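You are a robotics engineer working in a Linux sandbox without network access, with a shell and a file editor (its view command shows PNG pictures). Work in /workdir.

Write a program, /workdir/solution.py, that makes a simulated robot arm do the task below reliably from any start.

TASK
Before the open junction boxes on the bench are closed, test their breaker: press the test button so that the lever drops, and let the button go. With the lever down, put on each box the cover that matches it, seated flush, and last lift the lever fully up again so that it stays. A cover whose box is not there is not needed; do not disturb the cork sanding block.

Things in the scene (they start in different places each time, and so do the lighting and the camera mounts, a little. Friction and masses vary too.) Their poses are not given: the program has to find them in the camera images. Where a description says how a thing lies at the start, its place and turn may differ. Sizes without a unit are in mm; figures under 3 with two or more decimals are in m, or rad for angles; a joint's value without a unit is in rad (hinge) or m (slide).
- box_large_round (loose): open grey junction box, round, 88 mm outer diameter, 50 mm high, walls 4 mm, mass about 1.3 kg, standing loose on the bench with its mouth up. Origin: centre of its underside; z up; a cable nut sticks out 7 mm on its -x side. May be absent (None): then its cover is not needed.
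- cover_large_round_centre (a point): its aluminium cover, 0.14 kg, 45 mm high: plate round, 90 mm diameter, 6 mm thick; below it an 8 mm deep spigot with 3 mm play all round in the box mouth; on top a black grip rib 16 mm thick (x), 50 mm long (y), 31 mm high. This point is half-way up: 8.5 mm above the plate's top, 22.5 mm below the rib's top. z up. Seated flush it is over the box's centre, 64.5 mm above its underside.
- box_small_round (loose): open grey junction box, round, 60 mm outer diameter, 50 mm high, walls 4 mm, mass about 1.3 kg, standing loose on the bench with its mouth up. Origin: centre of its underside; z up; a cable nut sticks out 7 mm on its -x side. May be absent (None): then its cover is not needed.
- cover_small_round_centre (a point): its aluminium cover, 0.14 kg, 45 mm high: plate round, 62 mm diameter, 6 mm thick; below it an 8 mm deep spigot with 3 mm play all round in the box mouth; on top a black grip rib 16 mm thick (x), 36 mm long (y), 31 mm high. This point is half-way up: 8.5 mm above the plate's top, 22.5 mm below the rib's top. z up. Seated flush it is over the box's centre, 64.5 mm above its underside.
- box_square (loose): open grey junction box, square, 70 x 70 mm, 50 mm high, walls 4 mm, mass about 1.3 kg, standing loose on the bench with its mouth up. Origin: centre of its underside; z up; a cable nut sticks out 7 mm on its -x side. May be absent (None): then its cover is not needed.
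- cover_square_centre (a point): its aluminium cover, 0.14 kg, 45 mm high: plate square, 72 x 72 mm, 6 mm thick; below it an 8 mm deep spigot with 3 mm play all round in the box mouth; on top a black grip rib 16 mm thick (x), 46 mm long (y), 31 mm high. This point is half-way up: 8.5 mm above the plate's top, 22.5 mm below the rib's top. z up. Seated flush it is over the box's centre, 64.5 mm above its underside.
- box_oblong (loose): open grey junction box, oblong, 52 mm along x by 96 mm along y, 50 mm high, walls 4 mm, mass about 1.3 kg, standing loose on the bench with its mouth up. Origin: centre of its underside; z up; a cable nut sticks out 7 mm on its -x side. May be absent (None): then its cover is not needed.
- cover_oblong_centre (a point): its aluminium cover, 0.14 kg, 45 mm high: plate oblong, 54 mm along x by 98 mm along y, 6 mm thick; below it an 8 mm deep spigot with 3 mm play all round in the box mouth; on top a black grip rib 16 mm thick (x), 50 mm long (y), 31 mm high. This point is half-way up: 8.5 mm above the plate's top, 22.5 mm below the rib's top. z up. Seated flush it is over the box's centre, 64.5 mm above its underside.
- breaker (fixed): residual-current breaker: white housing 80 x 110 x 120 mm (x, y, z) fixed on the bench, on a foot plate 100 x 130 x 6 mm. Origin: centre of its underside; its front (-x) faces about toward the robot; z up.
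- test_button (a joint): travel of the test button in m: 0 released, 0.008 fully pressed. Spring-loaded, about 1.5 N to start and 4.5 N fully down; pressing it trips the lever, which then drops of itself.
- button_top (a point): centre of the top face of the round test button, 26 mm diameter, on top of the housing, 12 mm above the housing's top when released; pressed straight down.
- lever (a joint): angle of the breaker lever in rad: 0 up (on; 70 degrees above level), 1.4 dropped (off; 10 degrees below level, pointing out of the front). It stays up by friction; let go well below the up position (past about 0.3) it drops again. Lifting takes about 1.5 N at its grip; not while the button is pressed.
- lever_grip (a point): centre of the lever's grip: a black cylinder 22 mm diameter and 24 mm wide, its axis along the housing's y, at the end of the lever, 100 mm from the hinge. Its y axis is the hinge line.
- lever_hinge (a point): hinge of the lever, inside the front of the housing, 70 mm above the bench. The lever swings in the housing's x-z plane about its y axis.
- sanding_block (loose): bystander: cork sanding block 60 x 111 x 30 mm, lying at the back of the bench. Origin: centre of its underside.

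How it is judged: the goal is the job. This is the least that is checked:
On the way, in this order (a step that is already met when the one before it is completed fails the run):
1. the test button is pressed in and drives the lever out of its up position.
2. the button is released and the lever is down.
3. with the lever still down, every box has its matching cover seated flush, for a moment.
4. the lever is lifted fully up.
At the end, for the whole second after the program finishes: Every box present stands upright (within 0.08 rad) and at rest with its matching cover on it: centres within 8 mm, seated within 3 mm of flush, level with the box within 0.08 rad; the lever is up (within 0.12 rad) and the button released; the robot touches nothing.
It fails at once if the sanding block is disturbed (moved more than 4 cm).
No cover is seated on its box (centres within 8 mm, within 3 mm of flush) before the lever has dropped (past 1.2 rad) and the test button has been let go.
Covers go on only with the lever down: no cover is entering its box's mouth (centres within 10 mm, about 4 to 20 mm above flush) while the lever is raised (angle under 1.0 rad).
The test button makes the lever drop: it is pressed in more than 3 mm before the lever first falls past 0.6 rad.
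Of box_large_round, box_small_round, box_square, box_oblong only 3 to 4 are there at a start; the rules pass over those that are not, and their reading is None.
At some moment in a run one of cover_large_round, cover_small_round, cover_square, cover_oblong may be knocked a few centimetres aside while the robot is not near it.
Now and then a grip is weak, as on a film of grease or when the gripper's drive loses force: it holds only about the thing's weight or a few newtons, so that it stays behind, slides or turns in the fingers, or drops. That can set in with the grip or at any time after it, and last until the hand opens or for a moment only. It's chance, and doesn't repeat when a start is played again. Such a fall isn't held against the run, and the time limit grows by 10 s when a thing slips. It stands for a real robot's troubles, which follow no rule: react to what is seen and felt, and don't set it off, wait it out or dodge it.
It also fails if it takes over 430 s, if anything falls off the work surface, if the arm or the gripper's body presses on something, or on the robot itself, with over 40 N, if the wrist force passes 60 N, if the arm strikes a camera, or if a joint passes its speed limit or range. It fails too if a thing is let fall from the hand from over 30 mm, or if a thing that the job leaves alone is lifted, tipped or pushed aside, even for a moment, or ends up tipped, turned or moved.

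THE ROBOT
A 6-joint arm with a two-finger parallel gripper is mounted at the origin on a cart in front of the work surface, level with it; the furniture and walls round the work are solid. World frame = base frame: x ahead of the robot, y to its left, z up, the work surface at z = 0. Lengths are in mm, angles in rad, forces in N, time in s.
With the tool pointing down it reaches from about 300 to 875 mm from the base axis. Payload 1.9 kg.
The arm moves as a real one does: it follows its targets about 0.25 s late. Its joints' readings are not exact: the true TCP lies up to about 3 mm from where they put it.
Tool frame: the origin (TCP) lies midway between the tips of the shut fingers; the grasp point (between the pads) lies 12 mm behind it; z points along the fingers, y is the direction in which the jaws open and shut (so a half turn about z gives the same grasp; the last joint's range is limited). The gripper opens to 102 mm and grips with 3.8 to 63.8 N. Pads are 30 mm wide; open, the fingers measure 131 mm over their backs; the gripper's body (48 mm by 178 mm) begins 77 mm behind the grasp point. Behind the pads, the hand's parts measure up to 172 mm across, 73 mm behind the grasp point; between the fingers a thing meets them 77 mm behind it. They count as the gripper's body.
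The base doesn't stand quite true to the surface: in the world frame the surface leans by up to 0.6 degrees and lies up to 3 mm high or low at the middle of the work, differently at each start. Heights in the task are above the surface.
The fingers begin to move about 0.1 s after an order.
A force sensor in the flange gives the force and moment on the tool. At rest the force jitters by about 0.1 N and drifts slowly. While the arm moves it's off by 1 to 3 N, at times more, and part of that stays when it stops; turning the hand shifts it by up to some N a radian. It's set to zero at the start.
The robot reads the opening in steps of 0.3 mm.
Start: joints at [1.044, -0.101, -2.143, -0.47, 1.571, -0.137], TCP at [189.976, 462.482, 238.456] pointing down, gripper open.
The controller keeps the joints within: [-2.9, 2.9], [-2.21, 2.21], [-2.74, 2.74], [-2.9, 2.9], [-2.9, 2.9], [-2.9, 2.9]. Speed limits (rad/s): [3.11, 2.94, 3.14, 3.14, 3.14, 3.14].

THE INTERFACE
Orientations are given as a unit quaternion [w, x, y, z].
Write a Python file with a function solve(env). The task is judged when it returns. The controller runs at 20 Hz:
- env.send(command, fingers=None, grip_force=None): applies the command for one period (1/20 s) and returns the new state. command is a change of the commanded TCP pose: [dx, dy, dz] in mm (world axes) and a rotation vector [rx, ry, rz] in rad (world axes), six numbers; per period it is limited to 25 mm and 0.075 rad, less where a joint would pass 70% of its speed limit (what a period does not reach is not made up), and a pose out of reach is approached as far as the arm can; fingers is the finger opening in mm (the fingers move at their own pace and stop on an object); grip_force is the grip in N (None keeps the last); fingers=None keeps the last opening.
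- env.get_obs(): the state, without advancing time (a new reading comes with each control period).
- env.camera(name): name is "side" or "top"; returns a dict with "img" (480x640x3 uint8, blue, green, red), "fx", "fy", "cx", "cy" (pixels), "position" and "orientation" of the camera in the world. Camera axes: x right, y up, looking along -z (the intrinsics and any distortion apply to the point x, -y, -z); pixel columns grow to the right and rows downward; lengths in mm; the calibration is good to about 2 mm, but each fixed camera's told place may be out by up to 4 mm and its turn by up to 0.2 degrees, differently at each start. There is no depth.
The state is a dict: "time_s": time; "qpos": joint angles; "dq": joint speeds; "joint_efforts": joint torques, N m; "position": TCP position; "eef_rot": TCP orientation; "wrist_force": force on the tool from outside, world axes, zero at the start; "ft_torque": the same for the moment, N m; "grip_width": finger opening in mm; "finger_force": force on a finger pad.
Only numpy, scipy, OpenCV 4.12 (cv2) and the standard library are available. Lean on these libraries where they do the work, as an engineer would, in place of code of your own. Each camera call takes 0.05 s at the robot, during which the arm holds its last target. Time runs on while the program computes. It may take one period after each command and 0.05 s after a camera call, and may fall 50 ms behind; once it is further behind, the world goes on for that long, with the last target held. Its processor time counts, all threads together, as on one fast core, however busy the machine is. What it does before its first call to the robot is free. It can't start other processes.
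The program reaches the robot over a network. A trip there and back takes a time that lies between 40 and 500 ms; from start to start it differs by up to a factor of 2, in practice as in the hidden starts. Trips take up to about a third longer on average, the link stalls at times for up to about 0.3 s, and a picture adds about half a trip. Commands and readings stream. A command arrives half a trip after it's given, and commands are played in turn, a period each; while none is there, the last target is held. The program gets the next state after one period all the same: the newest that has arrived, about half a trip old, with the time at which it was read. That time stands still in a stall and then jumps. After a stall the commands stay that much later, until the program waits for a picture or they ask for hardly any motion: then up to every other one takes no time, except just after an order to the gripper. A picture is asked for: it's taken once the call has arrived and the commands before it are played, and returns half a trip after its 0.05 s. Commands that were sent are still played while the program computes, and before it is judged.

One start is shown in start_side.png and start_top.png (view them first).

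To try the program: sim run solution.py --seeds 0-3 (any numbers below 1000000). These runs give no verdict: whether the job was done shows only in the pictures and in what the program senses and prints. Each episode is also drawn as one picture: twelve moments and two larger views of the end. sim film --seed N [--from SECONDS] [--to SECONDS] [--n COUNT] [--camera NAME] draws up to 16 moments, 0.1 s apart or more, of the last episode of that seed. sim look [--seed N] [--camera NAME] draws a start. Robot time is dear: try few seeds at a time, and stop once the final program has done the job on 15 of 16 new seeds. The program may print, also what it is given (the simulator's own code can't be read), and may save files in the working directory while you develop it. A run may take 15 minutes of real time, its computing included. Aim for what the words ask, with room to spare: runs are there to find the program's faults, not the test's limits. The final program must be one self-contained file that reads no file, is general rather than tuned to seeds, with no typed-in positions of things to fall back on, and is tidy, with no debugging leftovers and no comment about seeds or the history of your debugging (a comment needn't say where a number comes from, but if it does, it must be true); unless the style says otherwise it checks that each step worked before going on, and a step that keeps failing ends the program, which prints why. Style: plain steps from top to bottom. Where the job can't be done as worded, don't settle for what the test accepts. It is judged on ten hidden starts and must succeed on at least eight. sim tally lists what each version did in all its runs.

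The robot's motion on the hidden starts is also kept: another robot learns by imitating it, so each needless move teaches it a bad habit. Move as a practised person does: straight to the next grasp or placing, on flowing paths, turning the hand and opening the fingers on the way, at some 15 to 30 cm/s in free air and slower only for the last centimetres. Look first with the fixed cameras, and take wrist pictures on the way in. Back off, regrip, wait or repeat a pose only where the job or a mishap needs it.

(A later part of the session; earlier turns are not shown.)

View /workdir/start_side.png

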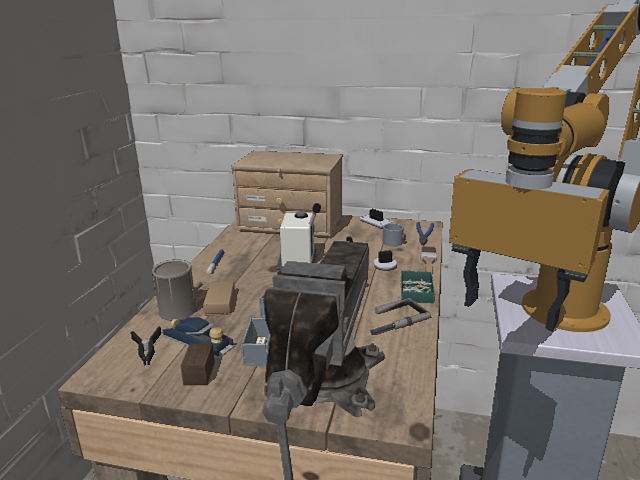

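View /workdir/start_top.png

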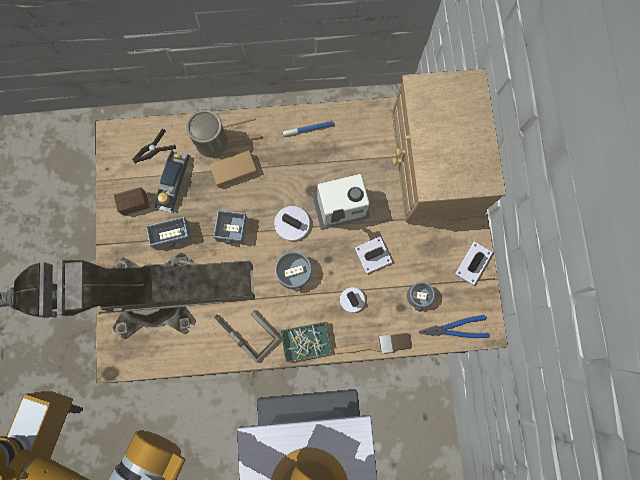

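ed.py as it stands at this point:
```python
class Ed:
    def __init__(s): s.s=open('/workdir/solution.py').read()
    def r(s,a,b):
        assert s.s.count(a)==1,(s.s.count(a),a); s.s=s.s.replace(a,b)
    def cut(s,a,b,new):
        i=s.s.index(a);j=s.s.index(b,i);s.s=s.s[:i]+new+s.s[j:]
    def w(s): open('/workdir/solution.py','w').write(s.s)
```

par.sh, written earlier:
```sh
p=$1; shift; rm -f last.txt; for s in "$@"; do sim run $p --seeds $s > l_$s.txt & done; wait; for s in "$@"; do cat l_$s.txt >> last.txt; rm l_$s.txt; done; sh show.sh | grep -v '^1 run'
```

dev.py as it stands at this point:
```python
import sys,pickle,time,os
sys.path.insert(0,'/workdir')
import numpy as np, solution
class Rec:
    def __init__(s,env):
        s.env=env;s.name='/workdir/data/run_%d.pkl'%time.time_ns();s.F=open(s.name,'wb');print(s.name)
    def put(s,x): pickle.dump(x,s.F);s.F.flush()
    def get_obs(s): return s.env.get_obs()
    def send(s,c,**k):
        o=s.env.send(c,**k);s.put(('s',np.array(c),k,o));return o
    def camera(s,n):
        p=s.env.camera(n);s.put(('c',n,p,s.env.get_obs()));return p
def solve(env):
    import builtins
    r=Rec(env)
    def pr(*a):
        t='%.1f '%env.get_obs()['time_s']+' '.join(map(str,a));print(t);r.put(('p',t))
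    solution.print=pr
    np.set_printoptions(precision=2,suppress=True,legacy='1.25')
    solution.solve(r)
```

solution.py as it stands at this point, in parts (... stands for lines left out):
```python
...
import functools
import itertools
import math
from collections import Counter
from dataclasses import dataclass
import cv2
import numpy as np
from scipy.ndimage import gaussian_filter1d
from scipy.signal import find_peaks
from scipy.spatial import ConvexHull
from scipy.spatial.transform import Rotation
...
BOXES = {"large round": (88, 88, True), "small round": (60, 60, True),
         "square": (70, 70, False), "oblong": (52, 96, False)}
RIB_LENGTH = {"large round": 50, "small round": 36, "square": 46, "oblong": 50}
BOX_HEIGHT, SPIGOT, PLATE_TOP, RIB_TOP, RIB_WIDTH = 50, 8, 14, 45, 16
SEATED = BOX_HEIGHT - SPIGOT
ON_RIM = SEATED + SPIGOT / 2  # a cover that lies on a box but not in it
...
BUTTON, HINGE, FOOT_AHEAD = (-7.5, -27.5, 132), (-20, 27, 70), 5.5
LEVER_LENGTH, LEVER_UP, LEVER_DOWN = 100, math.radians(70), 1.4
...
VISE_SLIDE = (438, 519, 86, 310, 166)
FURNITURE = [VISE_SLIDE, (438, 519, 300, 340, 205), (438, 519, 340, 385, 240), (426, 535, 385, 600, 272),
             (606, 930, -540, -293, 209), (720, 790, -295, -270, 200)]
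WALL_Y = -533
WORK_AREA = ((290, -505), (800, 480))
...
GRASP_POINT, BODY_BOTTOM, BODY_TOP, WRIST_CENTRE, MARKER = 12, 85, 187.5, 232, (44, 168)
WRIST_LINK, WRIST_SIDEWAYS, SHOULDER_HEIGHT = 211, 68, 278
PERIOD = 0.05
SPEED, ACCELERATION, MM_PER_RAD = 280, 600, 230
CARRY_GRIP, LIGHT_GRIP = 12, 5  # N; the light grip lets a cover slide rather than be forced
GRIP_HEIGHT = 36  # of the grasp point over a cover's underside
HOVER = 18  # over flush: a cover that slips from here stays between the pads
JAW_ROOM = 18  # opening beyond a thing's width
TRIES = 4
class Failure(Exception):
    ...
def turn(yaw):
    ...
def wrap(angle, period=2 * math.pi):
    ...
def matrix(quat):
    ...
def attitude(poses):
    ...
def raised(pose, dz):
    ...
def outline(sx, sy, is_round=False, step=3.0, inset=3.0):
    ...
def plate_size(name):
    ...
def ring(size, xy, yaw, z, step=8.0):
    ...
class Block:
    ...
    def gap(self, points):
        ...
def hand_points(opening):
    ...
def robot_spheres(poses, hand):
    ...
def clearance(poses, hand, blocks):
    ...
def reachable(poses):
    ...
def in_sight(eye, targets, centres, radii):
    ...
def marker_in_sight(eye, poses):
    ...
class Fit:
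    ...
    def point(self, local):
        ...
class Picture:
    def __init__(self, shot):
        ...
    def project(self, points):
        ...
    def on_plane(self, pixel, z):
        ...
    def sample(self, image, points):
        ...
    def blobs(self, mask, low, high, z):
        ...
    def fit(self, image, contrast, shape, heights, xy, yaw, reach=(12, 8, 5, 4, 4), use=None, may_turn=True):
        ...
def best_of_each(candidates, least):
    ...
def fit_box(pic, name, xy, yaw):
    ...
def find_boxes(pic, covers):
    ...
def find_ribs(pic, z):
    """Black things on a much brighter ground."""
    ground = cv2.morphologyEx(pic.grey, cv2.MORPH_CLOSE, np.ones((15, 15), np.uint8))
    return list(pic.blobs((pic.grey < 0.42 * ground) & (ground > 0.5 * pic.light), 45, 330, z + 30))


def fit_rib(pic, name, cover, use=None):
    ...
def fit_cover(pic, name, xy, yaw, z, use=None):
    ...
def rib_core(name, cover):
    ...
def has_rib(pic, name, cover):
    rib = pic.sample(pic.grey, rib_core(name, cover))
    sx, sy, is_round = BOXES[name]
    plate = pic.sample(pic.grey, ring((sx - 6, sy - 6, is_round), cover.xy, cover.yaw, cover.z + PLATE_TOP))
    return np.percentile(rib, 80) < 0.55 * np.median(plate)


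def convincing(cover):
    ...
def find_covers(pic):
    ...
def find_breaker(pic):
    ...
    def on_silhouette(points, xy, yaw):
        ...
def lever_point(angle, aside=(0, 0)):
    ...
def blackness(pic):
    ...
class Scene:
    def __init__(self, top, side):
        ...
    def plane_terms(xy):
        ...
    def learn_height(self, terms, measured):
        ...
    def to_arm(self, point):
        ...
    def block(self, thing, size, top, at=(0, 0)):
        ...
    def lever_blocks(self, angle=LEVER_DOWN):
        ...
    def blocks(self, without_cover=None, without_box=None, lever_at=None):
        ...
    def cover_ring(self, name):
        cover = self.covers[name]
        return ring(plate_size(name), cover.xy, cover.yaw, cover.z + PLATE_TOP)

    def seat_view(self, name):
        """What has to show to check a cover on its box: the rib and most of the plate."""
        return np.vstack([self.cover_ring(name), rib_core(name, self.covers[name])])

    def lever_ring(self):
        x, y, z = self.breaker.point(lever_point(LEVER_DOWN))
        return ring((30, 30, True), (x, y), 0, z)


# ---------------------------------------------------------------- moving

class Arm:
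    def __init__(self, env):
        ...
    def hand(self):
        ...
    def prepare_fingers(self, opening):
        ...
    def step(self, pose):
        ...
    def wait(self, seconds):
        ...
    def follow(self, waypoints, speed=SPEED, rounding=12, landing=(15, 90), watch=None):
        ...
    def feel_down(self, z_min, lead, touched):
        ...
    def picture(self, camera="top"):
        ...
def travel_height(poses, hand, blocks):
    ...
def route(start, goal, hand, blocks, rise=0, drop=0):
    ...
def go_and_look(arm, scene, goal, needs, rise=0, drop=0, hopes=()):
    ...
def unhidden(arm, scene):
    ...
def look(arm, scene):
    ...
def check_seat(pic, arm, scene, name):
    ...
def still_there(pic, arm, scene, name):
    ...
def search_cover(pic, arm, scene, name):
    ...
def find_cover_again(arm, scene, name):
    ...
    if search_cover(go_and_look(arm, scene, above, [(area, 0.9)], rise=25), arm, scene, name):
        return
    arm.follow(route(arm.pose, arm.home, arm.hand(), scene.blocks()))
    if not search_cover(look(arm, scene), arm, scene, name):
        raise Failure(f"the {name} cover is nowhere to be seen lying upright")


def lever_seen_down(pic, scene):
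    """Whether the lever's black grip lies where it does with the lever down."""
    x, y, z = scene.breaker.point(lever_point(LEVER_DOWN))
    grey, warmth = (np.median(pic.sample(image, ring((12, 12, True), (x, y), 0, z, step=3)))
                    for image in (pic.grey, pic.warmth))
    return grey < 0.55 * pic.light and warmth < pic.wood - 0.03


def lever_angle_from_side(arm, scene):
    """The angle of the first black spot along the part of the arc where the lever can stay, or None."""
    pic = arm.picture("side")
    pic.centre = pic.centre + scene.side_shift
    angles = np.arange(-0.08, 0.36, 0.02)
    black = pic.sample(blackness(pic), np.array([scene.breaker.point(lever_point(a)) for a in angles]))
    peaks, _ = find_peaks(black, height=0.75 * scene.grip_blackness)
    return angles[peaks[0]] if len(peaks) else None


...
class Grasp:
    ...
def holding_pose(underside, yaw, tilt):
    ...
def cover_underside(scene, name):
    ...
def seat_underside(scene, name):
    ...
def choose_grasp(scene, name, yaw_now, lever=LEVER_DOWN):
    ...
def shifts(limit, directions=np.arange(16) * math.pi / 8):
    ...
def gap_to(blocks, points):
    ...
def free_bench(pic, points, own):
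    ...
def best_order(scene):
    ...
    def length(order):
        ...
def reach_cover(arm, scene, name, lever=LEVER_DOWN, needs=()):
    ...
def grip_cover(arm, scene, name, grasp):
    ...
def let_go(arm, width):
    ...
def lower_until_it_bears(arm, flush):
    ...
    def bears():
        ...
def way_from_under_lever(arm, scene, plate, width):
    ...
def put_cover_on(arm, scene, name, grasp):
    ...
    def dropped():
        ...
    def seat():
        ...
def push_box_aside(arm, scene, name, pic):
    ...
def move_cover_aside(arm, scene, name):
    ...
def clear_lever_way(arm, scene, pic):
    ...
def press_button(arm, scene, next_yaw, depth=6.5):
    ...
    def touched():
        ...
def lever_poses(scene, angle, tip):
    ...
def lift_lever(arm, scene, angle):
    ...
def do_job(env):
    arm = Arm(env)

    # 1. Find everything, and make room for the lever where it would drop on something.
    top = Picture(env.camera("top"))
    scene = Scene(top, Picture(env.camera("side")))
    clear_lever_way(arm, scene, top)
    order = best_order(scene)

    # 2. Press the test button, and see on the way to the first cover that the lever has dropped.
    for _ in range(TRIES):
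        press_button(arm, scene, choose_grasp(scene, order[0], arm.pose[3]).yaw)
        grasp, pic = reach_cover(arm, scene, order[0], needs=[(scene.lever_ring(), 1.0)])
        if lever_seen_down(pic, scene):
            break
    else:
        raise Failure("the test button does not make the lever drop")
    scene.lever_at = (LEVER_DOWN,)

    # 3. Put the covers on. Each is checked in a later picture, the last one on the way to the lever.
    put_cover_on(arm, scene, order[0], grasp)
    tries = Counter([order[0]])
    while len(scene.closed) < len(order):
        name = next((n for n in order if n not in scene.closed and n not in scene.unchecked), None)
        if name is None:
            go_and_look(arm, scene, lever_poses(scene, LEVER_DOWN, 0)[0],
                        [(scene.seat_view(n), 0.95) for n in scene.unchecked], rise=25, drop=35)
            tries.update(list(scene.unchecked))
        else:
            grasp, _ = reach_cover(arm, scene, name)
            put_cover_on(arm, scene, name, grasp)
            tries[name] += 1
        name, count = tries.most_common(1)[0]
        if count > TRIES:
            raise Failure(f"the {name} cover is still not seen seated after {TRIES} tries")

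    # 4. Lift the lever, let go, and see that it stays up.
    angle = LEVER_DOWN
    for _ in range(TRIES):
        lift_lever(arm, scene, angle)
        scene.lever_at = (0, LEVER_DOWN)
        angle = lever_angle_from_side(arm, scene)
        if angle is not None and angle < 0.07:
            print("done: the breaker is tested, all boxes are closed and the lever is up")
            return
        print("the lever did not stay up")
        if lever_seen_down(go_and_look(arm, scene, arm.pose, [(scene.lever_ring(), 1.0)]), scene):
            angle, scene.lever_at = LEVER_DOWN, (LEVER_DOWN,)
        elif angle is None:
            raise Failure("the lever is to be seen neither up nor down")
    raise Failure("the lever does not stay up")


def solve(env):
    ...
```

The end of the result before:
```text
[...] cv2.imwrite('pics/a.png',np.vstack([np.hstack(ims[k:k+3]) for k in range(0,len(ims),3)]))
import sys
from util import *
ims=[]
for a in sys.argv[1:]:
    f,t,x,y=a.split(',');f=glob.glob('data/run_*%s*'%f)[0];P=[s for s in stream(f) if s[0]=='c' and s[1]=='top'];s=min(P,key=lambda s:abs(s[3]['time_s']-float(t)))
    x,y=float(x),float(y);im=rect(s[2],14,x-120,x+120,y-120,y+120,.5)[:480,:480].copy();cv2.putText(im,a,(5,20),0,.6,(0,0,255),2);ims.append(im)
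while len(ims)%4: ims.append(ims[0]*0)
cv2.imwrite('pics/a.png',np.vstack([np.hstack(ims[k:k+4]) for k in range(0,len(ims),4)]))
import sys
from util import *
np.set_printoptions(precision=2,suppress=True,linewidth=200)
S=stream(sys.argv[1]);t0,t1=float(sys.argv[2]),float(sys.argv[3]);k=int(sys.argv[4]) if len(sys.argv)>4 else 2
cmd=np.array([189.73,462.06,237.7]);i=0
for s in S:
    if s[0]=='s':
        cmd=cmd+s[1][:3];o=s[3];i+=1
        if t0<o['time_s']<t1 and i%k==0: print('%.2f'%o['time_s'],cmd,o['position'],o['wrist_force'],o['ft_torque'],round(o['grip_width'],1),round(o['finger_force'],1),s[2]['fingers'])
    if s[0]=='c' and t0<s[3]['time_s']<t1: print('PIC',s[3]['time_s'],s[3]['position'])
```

```bash
cd /workdir && sed 's/import numpy as np, solution/import numpy as np, solution_dbg as solution/' dev.py > dev2.py && sh par.sh dev2.py 300; grep -h "lever down" all.txt | awk '{print $(NF-1),$NF}' | sed -E 's/([0-9]\.[0-9]{2})[0-9]{3,}/\1/g' | tr '\n' ';'
```

```text
seed 300: ran (36.91 s, 0.38 s of it while the program computed)
  {'wrist_N': 5.75, 'joint_speed': 0.25}
    /workdir/data/run_1799217692241942836.pkl
    6.6   button 1.61
    10.9   grasp oblong Grasp(width=16, tilt=0, yaw=1.77, yaw_at_box=1.07, room=45.23)
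    10.9   lever down 0.59 -0.06
    14.8   button -0.00
    19.1   grasp oblong Grasp(width=16, tilt=0, yaw=1.77, yaw_at_box=1.07, room=45.23)
    19.1   lever down 0.59 -0.06
    23.0   button 0.20
    27.3   grasp oblong Grasp(width=16, tilt=0, yaw=1.77, yaw_at_box=1.07, room=45.28)
    27.3   lever down 0.58 -0.06
    31.1   button 0.19
    35.4   grasp oblong Grasp(width=16, tilt=0, yaw=1.77, yaw_at_box=1.07, room=45.33)
    35.4   lever down 0.59 -0.06
    35.4 stopped: the test button does not make the lever drop
seed 300 drawn, picture: /workdir/pics/film_37_300.png
0.21 -0.06;0.24 0.08;0.36 0.05;0.22 -0.04;0.21 -0.25;0.23 -0.2;0.17 -0.23;0.42 -0.08;0.21 -0.23;0.24 -0.23;0.14 -0.23;0.36 -0.1;0.17 -0.24;0.19 -0.23;0.19 -0.23;0.37 -0.08;0.59 -0.06;0.59 -0.06;0.58 -0.06;0.59 -0.06;
```

```bash
cd /workdir && cat util.py | head -40; ls data | head -50; ls data | wc -l; cat tv.py; cat > lv.py <<'EOF'
import sys,glob
from util import *
import solution as S
ims=[]
for f in sorted(glob.glob('data/run_*.pkl')):
    try: st=stream(f)
    except Exception as e: print(f,e); continue
    P=[s for s in st if s[0]=='c' and s[1]=='top']
    if len(P)<2: continue
    top=S.Picture(P[0][2]);b=S.find_breaker(top)
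    if b is None: continue
    T=[float(s[1].split()[0]) for s in st if s[0]=='p' and 'lever down' in s[1]]
    if not T: continue
    s=min(P,key=lambda s:abs(s[3]['time_s']-T[0]))
    row=[]
    for sh in (P[0][2],s[2]):
        pic=S.Picture(sh);c=pic.project(b.point(S.lever_point(1.4)));u,v=c.round().astype(int)
        im=cv2.resize(sh['img'][v-25:v+15,u-15:u+15],None,fx=5,fy=5,interpolation=0)
        cv2.circle(im,(int((c[0]-u+15.5)*5),int((c[1]-v+25.5)*5)),3,(0,0,255),-1);row.append(im)
    ims.append(np.hstack(row))
while len(ims)%5: ims.append(ims[0]*0)
cv2.imwrite('pics/a.png',np.vstack([np.hstack(ims[k:k+5]) for k in range(0,len(ims),5)]))
EOF
python3 lv.py
```

View /workdir/pics/a.png

```text
import pickle,glob,numpy as np,cv2
from scipy.spatial.transform import Rotation as R
def rot(q): return R.from_quat([q[1],q[2],q[3],q[0]]).as_matrix()
def proj(c,P):
    p=(np.asarray(P,float)-c['position'])@rot(c['orientation'])
    return np.stack([c['cx']+c['fx']*p[...,0]/-p[...,2], c['cy']+c['fy']*-p[...,1]/-p[...,2]],-1)
def back(c,uv,z):
    d=rot(c['orientation'])@np.array([(uv[0]-c['cx'])/c['fx'],-(uv[1]-c['cy'])/c['fy'],-1])
    return c['position']+d*(z-c['position'][2])/d[2]
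def rect(c,z,x0=200,x1=950,y0=-600,y1=600,s=1.):
    X,Y=np.meshgrid(np.arange(x1,x0,-s),np.arange(y1,y0,-s),indexing='ij')
    uv=proj(c,np.stack([X,Y,np.full_like(X,z)],-1).astype(float)).astype('f4')
    return cv2.remap(c['img'],uv[...,0],uv[...,1],cv2.INTER_CUBIC)
def load(): return [pickle.load(open(f,'rb')) for f in sorted(glob.glob('/workdir/data/c_*'))]
def ray(c,uv):
    d=rot(c['orientation'])@np.array([(uv[0]-c['cx'])/c['fx'],-(uv[1]-c['cy'])/c['fy'],-1]);return d/np.linalg.norm(d)
def tri(c1,u1,c2,u2):
    A=0;b=0
    for c,u in((c1,u1),(c2,u2)):
        d=ray(c,u);M=np.eye(3)-np.outer(d,d);A=A+M;b=b+M@c['position']
    P=np.linalg.solve(A,b);return P.round(1),(proj(c1,P)-u1).round(1),(proj(c2,P)-u2).round(1)
def stream(f):
    out=[];F=open(f,'rb')
    while True:
        try: out.append(pickle.load(F))
        except Exception: return out
c_1799214067505662834.pkl
c_1799214067964661122.pkl
c_1799214068191155633.pkl
c_1799214068405938516.pkl
exp1.pkl
run_1799216331758328481.pkl
run_1799216476178753560.pkl
run_1799216476190282342.pkl
run_1799216476338594633.pkl
run_1799216476466860524.pkl
run_1799216635284534929.pkl
run_1799216635417202548.pkl
run_1799216635423965867.pkl
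run_1799216636013728271.pkl
run_1799216671216373497.pkl
run_1799216681087383278.pkl
run_1799216892894162008.pkl
run_1799216893229291219.pkl
run_1799216893402919928.pkl
run_1799216893465295197.pkl
run_1799217121027339917.pkl
run_1799217121416120067.pkl
run_1799217121642145772.pkl
run_1799217121680211247.pkl
run_1799217253157981433.pkl
run_1799217253197168768.pkl
run_1799217253383400316.pkl
run_1799217456392983166.pkl
run_1799217456397691236.pkl
run_1799217456435069438.pkl
run_1799217456452749547.pkl
run_1799217692241942836.pkl
32
import pickle,time,sys
from solution import *
L=pickle.load(open('looks.pkl','rb'));lean=[];T=[];N=[]
for i,c in enumerate(L):
    t=time.process_time();p=Picture(c);cv=find_covers(p);b=find_boxes(p,cv);k=find_breaker(p);T.append(time.process_time()-t)
    for n,f in cv.items():
        r=fit_rib(p,n,f);lean.append([*((r.xy-f.xy)@turn(f.yaw)),wrap(r.yaw-f.yaw),r.score])
    if len(cv)<4 or len(b)<3 or k is None or min(f.score for f in [*b.values(),*cv.values(),k])<.8:
        print(i,'B',' '.join('%s%.2f'%(n[:2],f.score) for n,f in sorted(b.items())),'| C',' '.join('%s%.2f'%(n[:2],f.score) for n,f in sorted(cv.items())),k and k.score)
    N.append(len(b))
print();lean=np.array(lean);print(np.mean(T),lean.mean(0),lean.std(0),np.percentile(np.hypot(lean[:,0],lean[:,1]),[50,90,99,100]),abs(lean[:,2]).max())
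print(''.join(map(str,N)));print([i for i,n in enumerate(N) if n==3])
```

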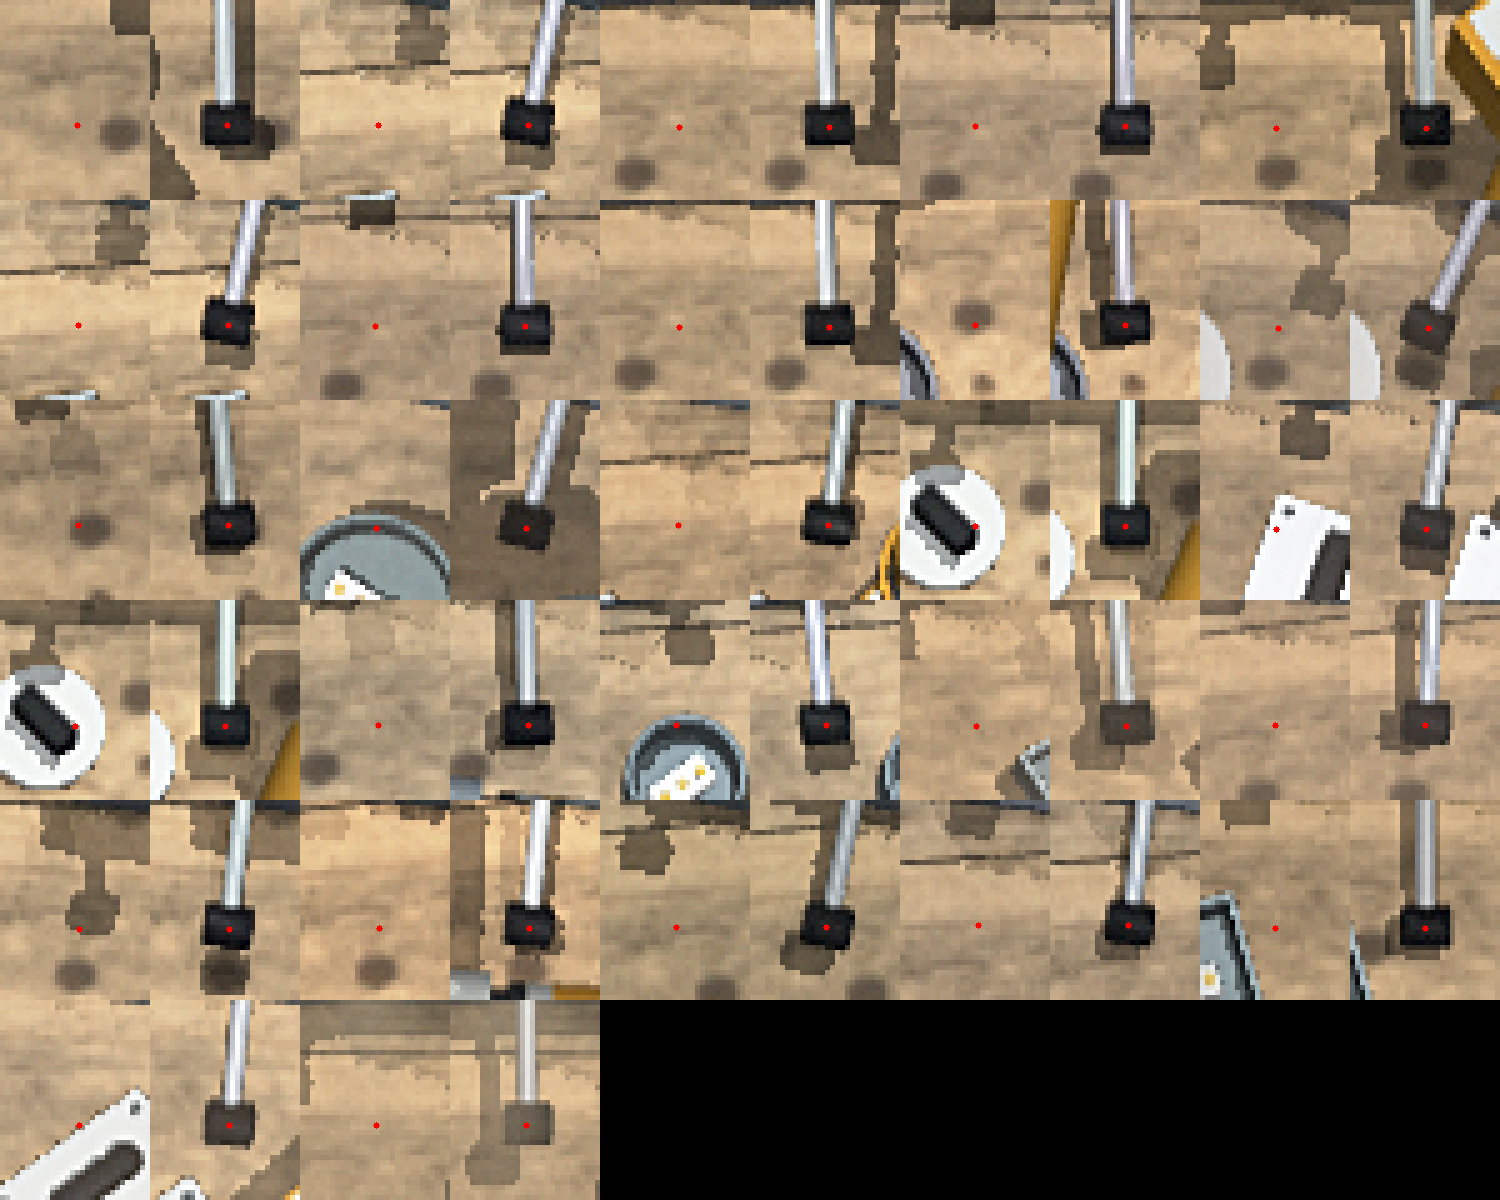

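```bash
cd /workdir && sim look --seed 300 --camera top; cat > hz.py <<'EOF'
from util import *
import glob
st=stream('data/run_1799217692241942836.pkl');P=[s for s in st if s[0]=='c' and s[1]=='top']
f=sorted(glob.glob('pics/*look*300*')+glob.glob('pics/*300*top*'));print(f)
a=P[0][2]['img'];b=P[1][2]['img']
cv2.imwrite('pics/a.png',np.vstack([cv2.resize(x[100:380,100:540],None,fx=2.2,fy=2.2,interpolation=2) for x in (a,b)]))
EOF
python3 hz.py
```

View /workdir/pics/a.png

```text
picture: /workdir/pics/look_146.png
[]
```

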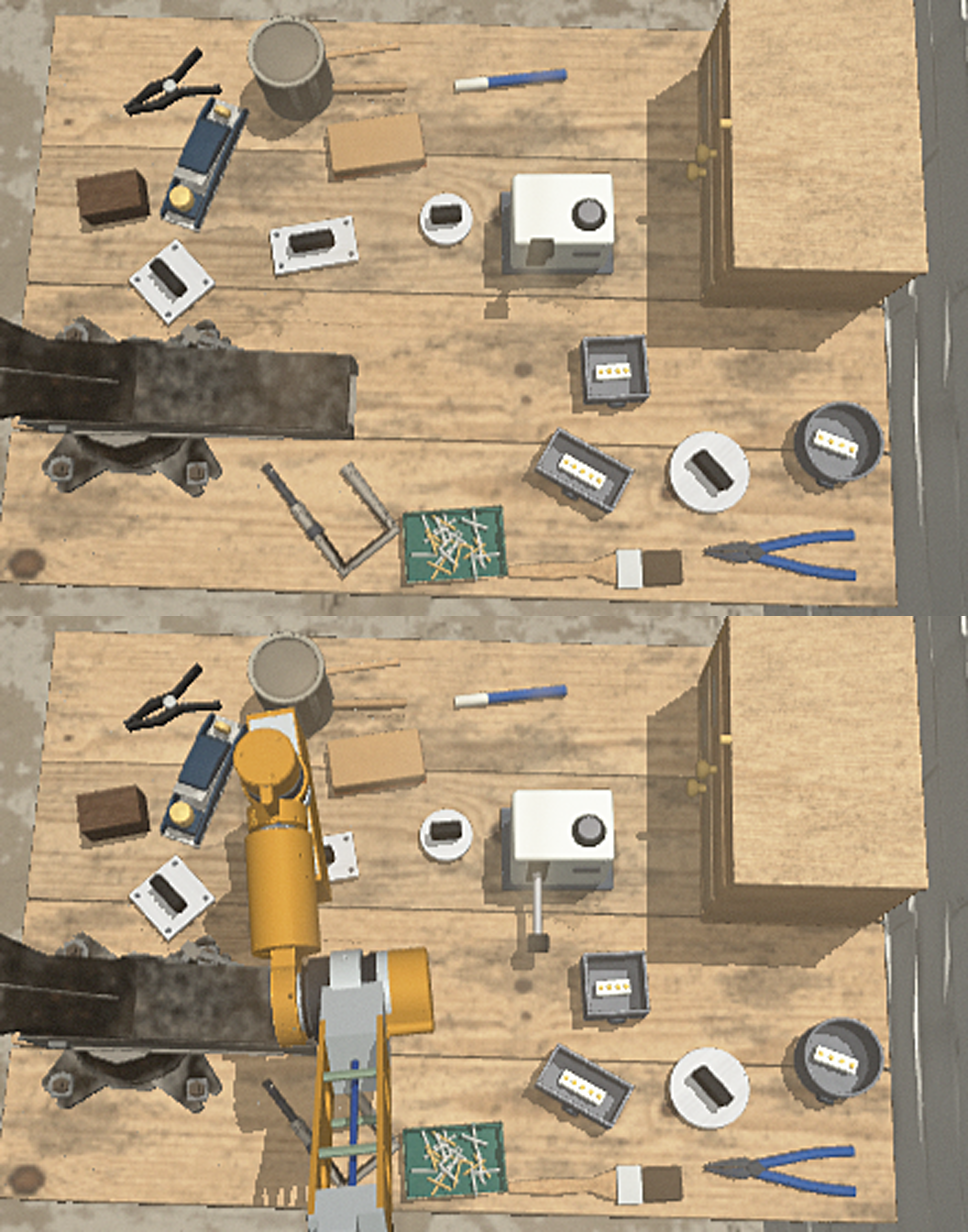

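```bash
cd /workdir && cat > hz.py <<'EOF'
from util import *
st=stream('data/run_1799217692241942836.pkl');P=[s for s in st if s[0]=='c' and s[1]=='top']
a=P[0][2]['img'];b=cv2.imread('pics/look_146.png');print(a.shape,b.shape)
d=np.abs(a.astype(int)-b).astype('u1');print(d.mean())
cv2.imwrite('pics/a.png',np.hstack([b,np.clip(d.astype(int)*4,0,255).astype('u1')]))
EOF
python3 hz.py
```

View /workdir/pics/a.png

```text
(480, 640, 3) (480, 640, 3)
2.171488715277778
```

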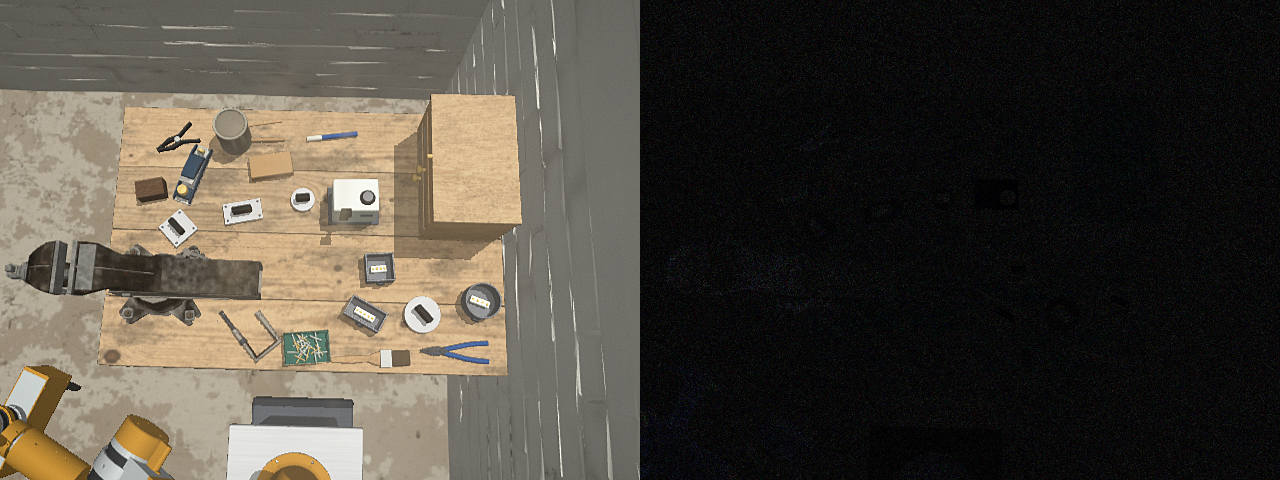

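```bash
cd /workdir && cat > lv2.py <<'EOF'
import sys,glob
from util import *
import solution as S
np.set_printoptions(precision=2,suppress=True)
def feat(pic,b):
    grip=b.point(S.lever_point(1.4));h=b.point(S.HINGE)
    along=grip+np.linspace(.2,.55,8)[:,None]*(h-grip)
    across=np.linspace(-3,3,5)[:,None]*np.append(S.turn(b.yaw)[:,1],0)
    P=along[:,None]+across
    w=pic.sample(pic.warmth,P).min(1);g=pic.sample(pic.grey,P).max(1)
    r=S.ring((12,12,True),grip[:2],0,grip[2],step=3)
    gg=np.median(pic.sample(pic.grey,r))
    return np.array([np.median(w)-pic.wood,gg/np.median(g),gg/pic.light])
for f in sorted(glob.glob('data/run_*.pkl')):
    st=stream(f)
    P=[s for s in st if s[0]=='c' and s[1]=='top']
    top=S.Picture(P[0][2]);b=S.find_breaker(top)
    T=[float(s[1].split()[0]) for s in st if s[0]=='p' and 'lever down' in s[1]]
    if not T: continue
    s=min(P,key=lambda s:abs(s[3]['time_s']-T[0]))
    print(feat(top,b),feat(S.Picture(s[2]),b))
L=pickle.load(open('looks.pkl','rb'));R_=[];U=[]
for i,c in enumerate(L):
    p=S.Picture(c);b=S.find_breaker(p);U.append(feat(p,b))
    ground = cv2.morphologyEx(p.grey, cv2.MORPH_CLOSE, np.ones((15, 15), np.uint8))
    for n,cv in S.find_covers(p).items():
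        sx,sy,rd=S.BOXES[n]
        rib=p.sample(p.grey,S.rib_core(n,cv));pl=np.median(p.sample(p.grey,S.ring((sx-6,sy-6,rd),cv.xy,cv.yaw,14)))
        R_.append((np.median(rib/p.sample(ground,S.rib_core(n,cv))),np.percentile(rib,80)/pl,i))
R_=np.array(R_);print(len(R_),R_[np.argsort(-R_[:,0])][:12]);U=np.array(U);print(U[(U[:,0]<-.05)&(U[:,1]<.8)])
EOF
python3 lv2.py
```

```text
[-0.01  1.01  0.92] [-0.21  0.14  0.21]
[-0.01  1.13  1.03] [-0.22  0.15  0.21]
[0.01 0.9  0.94] [-0.22  0.14  0.2 ]
[0.01 0.86 0.92] [-0.2   0.17  0.25]
[0.   0.86 0.88] [-0.22  0.12  0.15]
[-0.01  1.13  1.03] [-0.21  0.15  0.2 ]
[0.01 0.86 0.92] [-0.2   0.18  0.27]
[0.01 0.9  0.94] [-0.22  0.12  0.19]
[0.   0.7  0.63] [-0.21  0.15  0.2 ]
[-0.    0.93  0.9 ] [-0.2   0.29  0.38]
[-0.01  0.82  0.67] [-0.21  0.16  0.21]
[-0.    0.81  0.82] [-0.2   0.17  0.24]
[0.   1.1  0.99] [-0.22  0.15  0.22]
[-0.    1.36  1.28] [-0.2   0.15  0.21]
[-0.02  1.82  1.56] [-0.2   0.25  0.36]
[-0.    1.36  1.28] [-0.2   0.15  0.21]
[0.01 0.97 0.93] [-0.2   0.12  0.17]
[0.01 0.49 0.5 ] [-0.22  0.16  0.23]
[-0.    0.9   0.92] [-0.2   0.29  0.42]
[0.01 0.86 0.9 ] [-0.22  0.25  0.36]
[0.   0.89 0.64] [-0.22  0.17  0.24]
[0.   0.84 0.88] [-0.22  0.15  0.21]
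[0.   0.79 0.88] [-0.21  0.15  0.19]
[-0.    1.05  0.97] [-0.22  0.13  0.19]
[0.   0.94 0.9 ] [-0.21  0.13  0.17]
[0.   0.89 0.94] [-0.2   0.27  0.37]
[-0.03  1.08  0.97] [-0.18  0.43  0.59]
580 [[ 0.39  0.39 16.  ]
 [ 0.38  0.39 62.  ]
 [ 0.37  0.39 32.  ]
 [ 0.37  0.41  6.  ]
 [ 0.35  0.37 77.  ]
 [ 0.35  0.37 62.  ]
 [ 0.35  0.35 91.  ]
 [ 0.34  0.38  6.  ]
 [ 0.34  0.36 62.  ]
 [ 0.34  0.37 91.  ]
 [ 0.33  0.37  6.  ]
 [ 0.33  0.35 45.  ]]
[]
```

```bash
cd /workdir && cat > e.py <<'EOF'
from ed import Ed
e=Ed()
e.cut('def lever_seen_down','def lever_angle_from_side','''def lever_seen_down(pic, scene):
    """Whether the lever's steel arm, with the darker grip at its end, lies where it does with the lever down."""
    grip, hinge = scene.breaker.point(lever_point(LEVER_DOWN)), scene.breaker.point(HINGE)
    across = np.linspace(-3, 3, 5)[:, None] * np.append(turn(scene.breaker.yaw)[:, 1], 0)
    steel = (grip + np.linspace(0.2, 0.55, 8)[:, None] * (hinge - grip))[:, None] + across
    warmth, shine = np.median(pic.sample(pic.warmth, steel).min(axis=1)), np.median(pic.sample(pic.grey, steel).max(axis=1))
    black = np.median(pic.sample(pic.grey, ring((12, 12, True), grip[:2], 0, grip[2], step=3)))
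    return warmth < pic.wood - 0.09 and black < 0.75 * shine


'''.replace('''    warmth, shine = np.median(pic.sample(pic.warmth, steel).min(axis=1)), np.median(pic.sample(pic.grey, steel).max(axis=1))
''','''    warmth = np.median(pic.sample(pic.warmth, steel).min(axis=1))
    shine = np.median(pic.sample(pic.grey, steel).max(axis=1))
'''))
e.r('''    """Black things on a much brighter ground."""
''','''    """Black things on a much brighter ground; glare can turn them grey."""
''')
e.r('''    return list(pic.blobs((pic.grey < 0.42 * ground) & (ground > 0.5 * pic.light), 45, 330, z + 30))
''','''    ribs = []
    for share in (0.42, 0.52, 0.62):
        dark = (pic.grey < share * ground) & (ground > 0.5 * pic.light)
        ribs += [(xy, yaw) for xy, yaw in pic.blobs(dark, 45, 330, z + 30)
                 if all(math.dist(xy, known) > 4 for known, _ in ribs)]
    return ribs
''')
e.r("< 0.55 * np.median(plate)","< 0.65 * np.median(plate)")
e.r('''    def lever_ring(self):
        x, y, z = self.breaker.point(lever_point(LEVER_DOWN))
        return ring((30, 30, True), (x, y), 0, z)
''','''    def lever_view(self):
        """What has to show to check that the lever is down: its grip and the outer half of its arm."""
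        x, y, z = lever_point(LEVER_DOWN)
        return ring((70, 26, False), self.breaker.point((x + 22, y, z))[:2], self.breaker.yaw, z)
''')
e.s=e.s.replace('lever_ring()','lever_view()')
e.w()
EOF
python3 e.py; python3 tv.py
cat > gl.py <<'EOF'
# glare test: veil every rib so that it reads ~0.55 of its plate
import pickle,numpy as np,cv2,sys
import solution as S, solution_dbg as O
L=pickle.load(open('looks.pkl','rb'));res={'new':[],'old':[]}
for c in L[:60]:
    p=S.Picture(c);cv=O.find_covers(O.Picture(c));m=np.zeros((480,640),'f4')
    for n,f in cv.items():
        pts=np.vstack([S.ring((16,S.RIB_LENGTH[n],False),f.xy,f.yaw,z) for z in (14,45)])
        cv2.fillConvexPoly(m,cv2.convexHull(p.project(pts).round().astype('i4')),1)
    im=c['img'].astype('f4');k=(m*np.clip(1-p.grey/200,0,1))[...,None]
    d=dict(c,img=np.clip(im+k*np.array([95,102,110]),0,255).astype('u1'))
    for t,M in(('new',S),('old',O)):
        g=M.find_covers(M.Picture(d));res[t]+=[np.linalg.norm(g[n].xy-f.xy) if n in g else 99 for n,f in cv.items()]
for t,r in res.items(): r=np.array(r);print(t,(r>50).sum(),len(r),r[r<50].max() if (r<50).any() else None)
EOF
python3 gl.py
cat > lv3.py <<'EOF'
from util import *
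import solution as S,types
for f in sorted(glob.glob('data/run_*.pkl')):
    st=stream(f);P=[s for s in st if s[0]=='c' and s[1]=='top']
    top=S.Picture(P[0][2]);sc=types.SimpleNamespace(breaker=S.find_breaker(top))
    T=[float(s[1].split()[0]) for s in st if s[0]=='p' and 'lever down' in s[1]]
    s=min(P,key=lambda s:abs(s[3]['time_s']-T[0]))
    print(int(S.lever_seen_down(top,sc)),int(S.lever_seen_down(S.Picture(s[2]),sc)),end=' | ')
EOF
python3 lv3.py
```

```text

0.6014131434689658 [-5.53155713e-02 -4.28472112e-02 -3.11022510e-04  8.63412076e-01] [0.32201142 0.33032914 0.01034711 0.13484896] [0.33438019 0.65733986 1.34815011 1.68626326] 0.09733070503742436
3343433443433343433333433334443344343344443343444444444433433434343344434433434443443434443443344344434443333333333343344333334434443333444343444
[0, 1, 3, 5, 6, 9, 11, 12, 13, 15, 17, 18, 19, 20, 21, 23, 24, 25, 26, 30, 31, 34, 36, 37, 42, 43, 45, 56, 57, 59, 60, 62, 64, 66, 67, 71, 74, 75, 77, 81, 84, 86, 90, 93, 94, 97, 101, 105, 106, 107, 108, 109, 110, 111, 112, 113, 114, 115, 117, 118, 121, 122, 123, 124, 125, 128, 132, 133, 134, 135, 139, 141]
new 4 240 0.05836307747167894
old 240 240 None
0 1 | 0 1 | 0 1 | 0 1 | 0 1 | 0 1 | 0 1 | 0 1 | 0 1 | 0 1 | 0 1 | 0 1 | 0 1 | 0 1 | 0 1 | 0 1 | 0 1 | 0 1 | 0 1 | 0 1 | 0 1 | 0 1 | 0 1 | 0 1 | 0 1 | 0 1 | 0 1 |
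```

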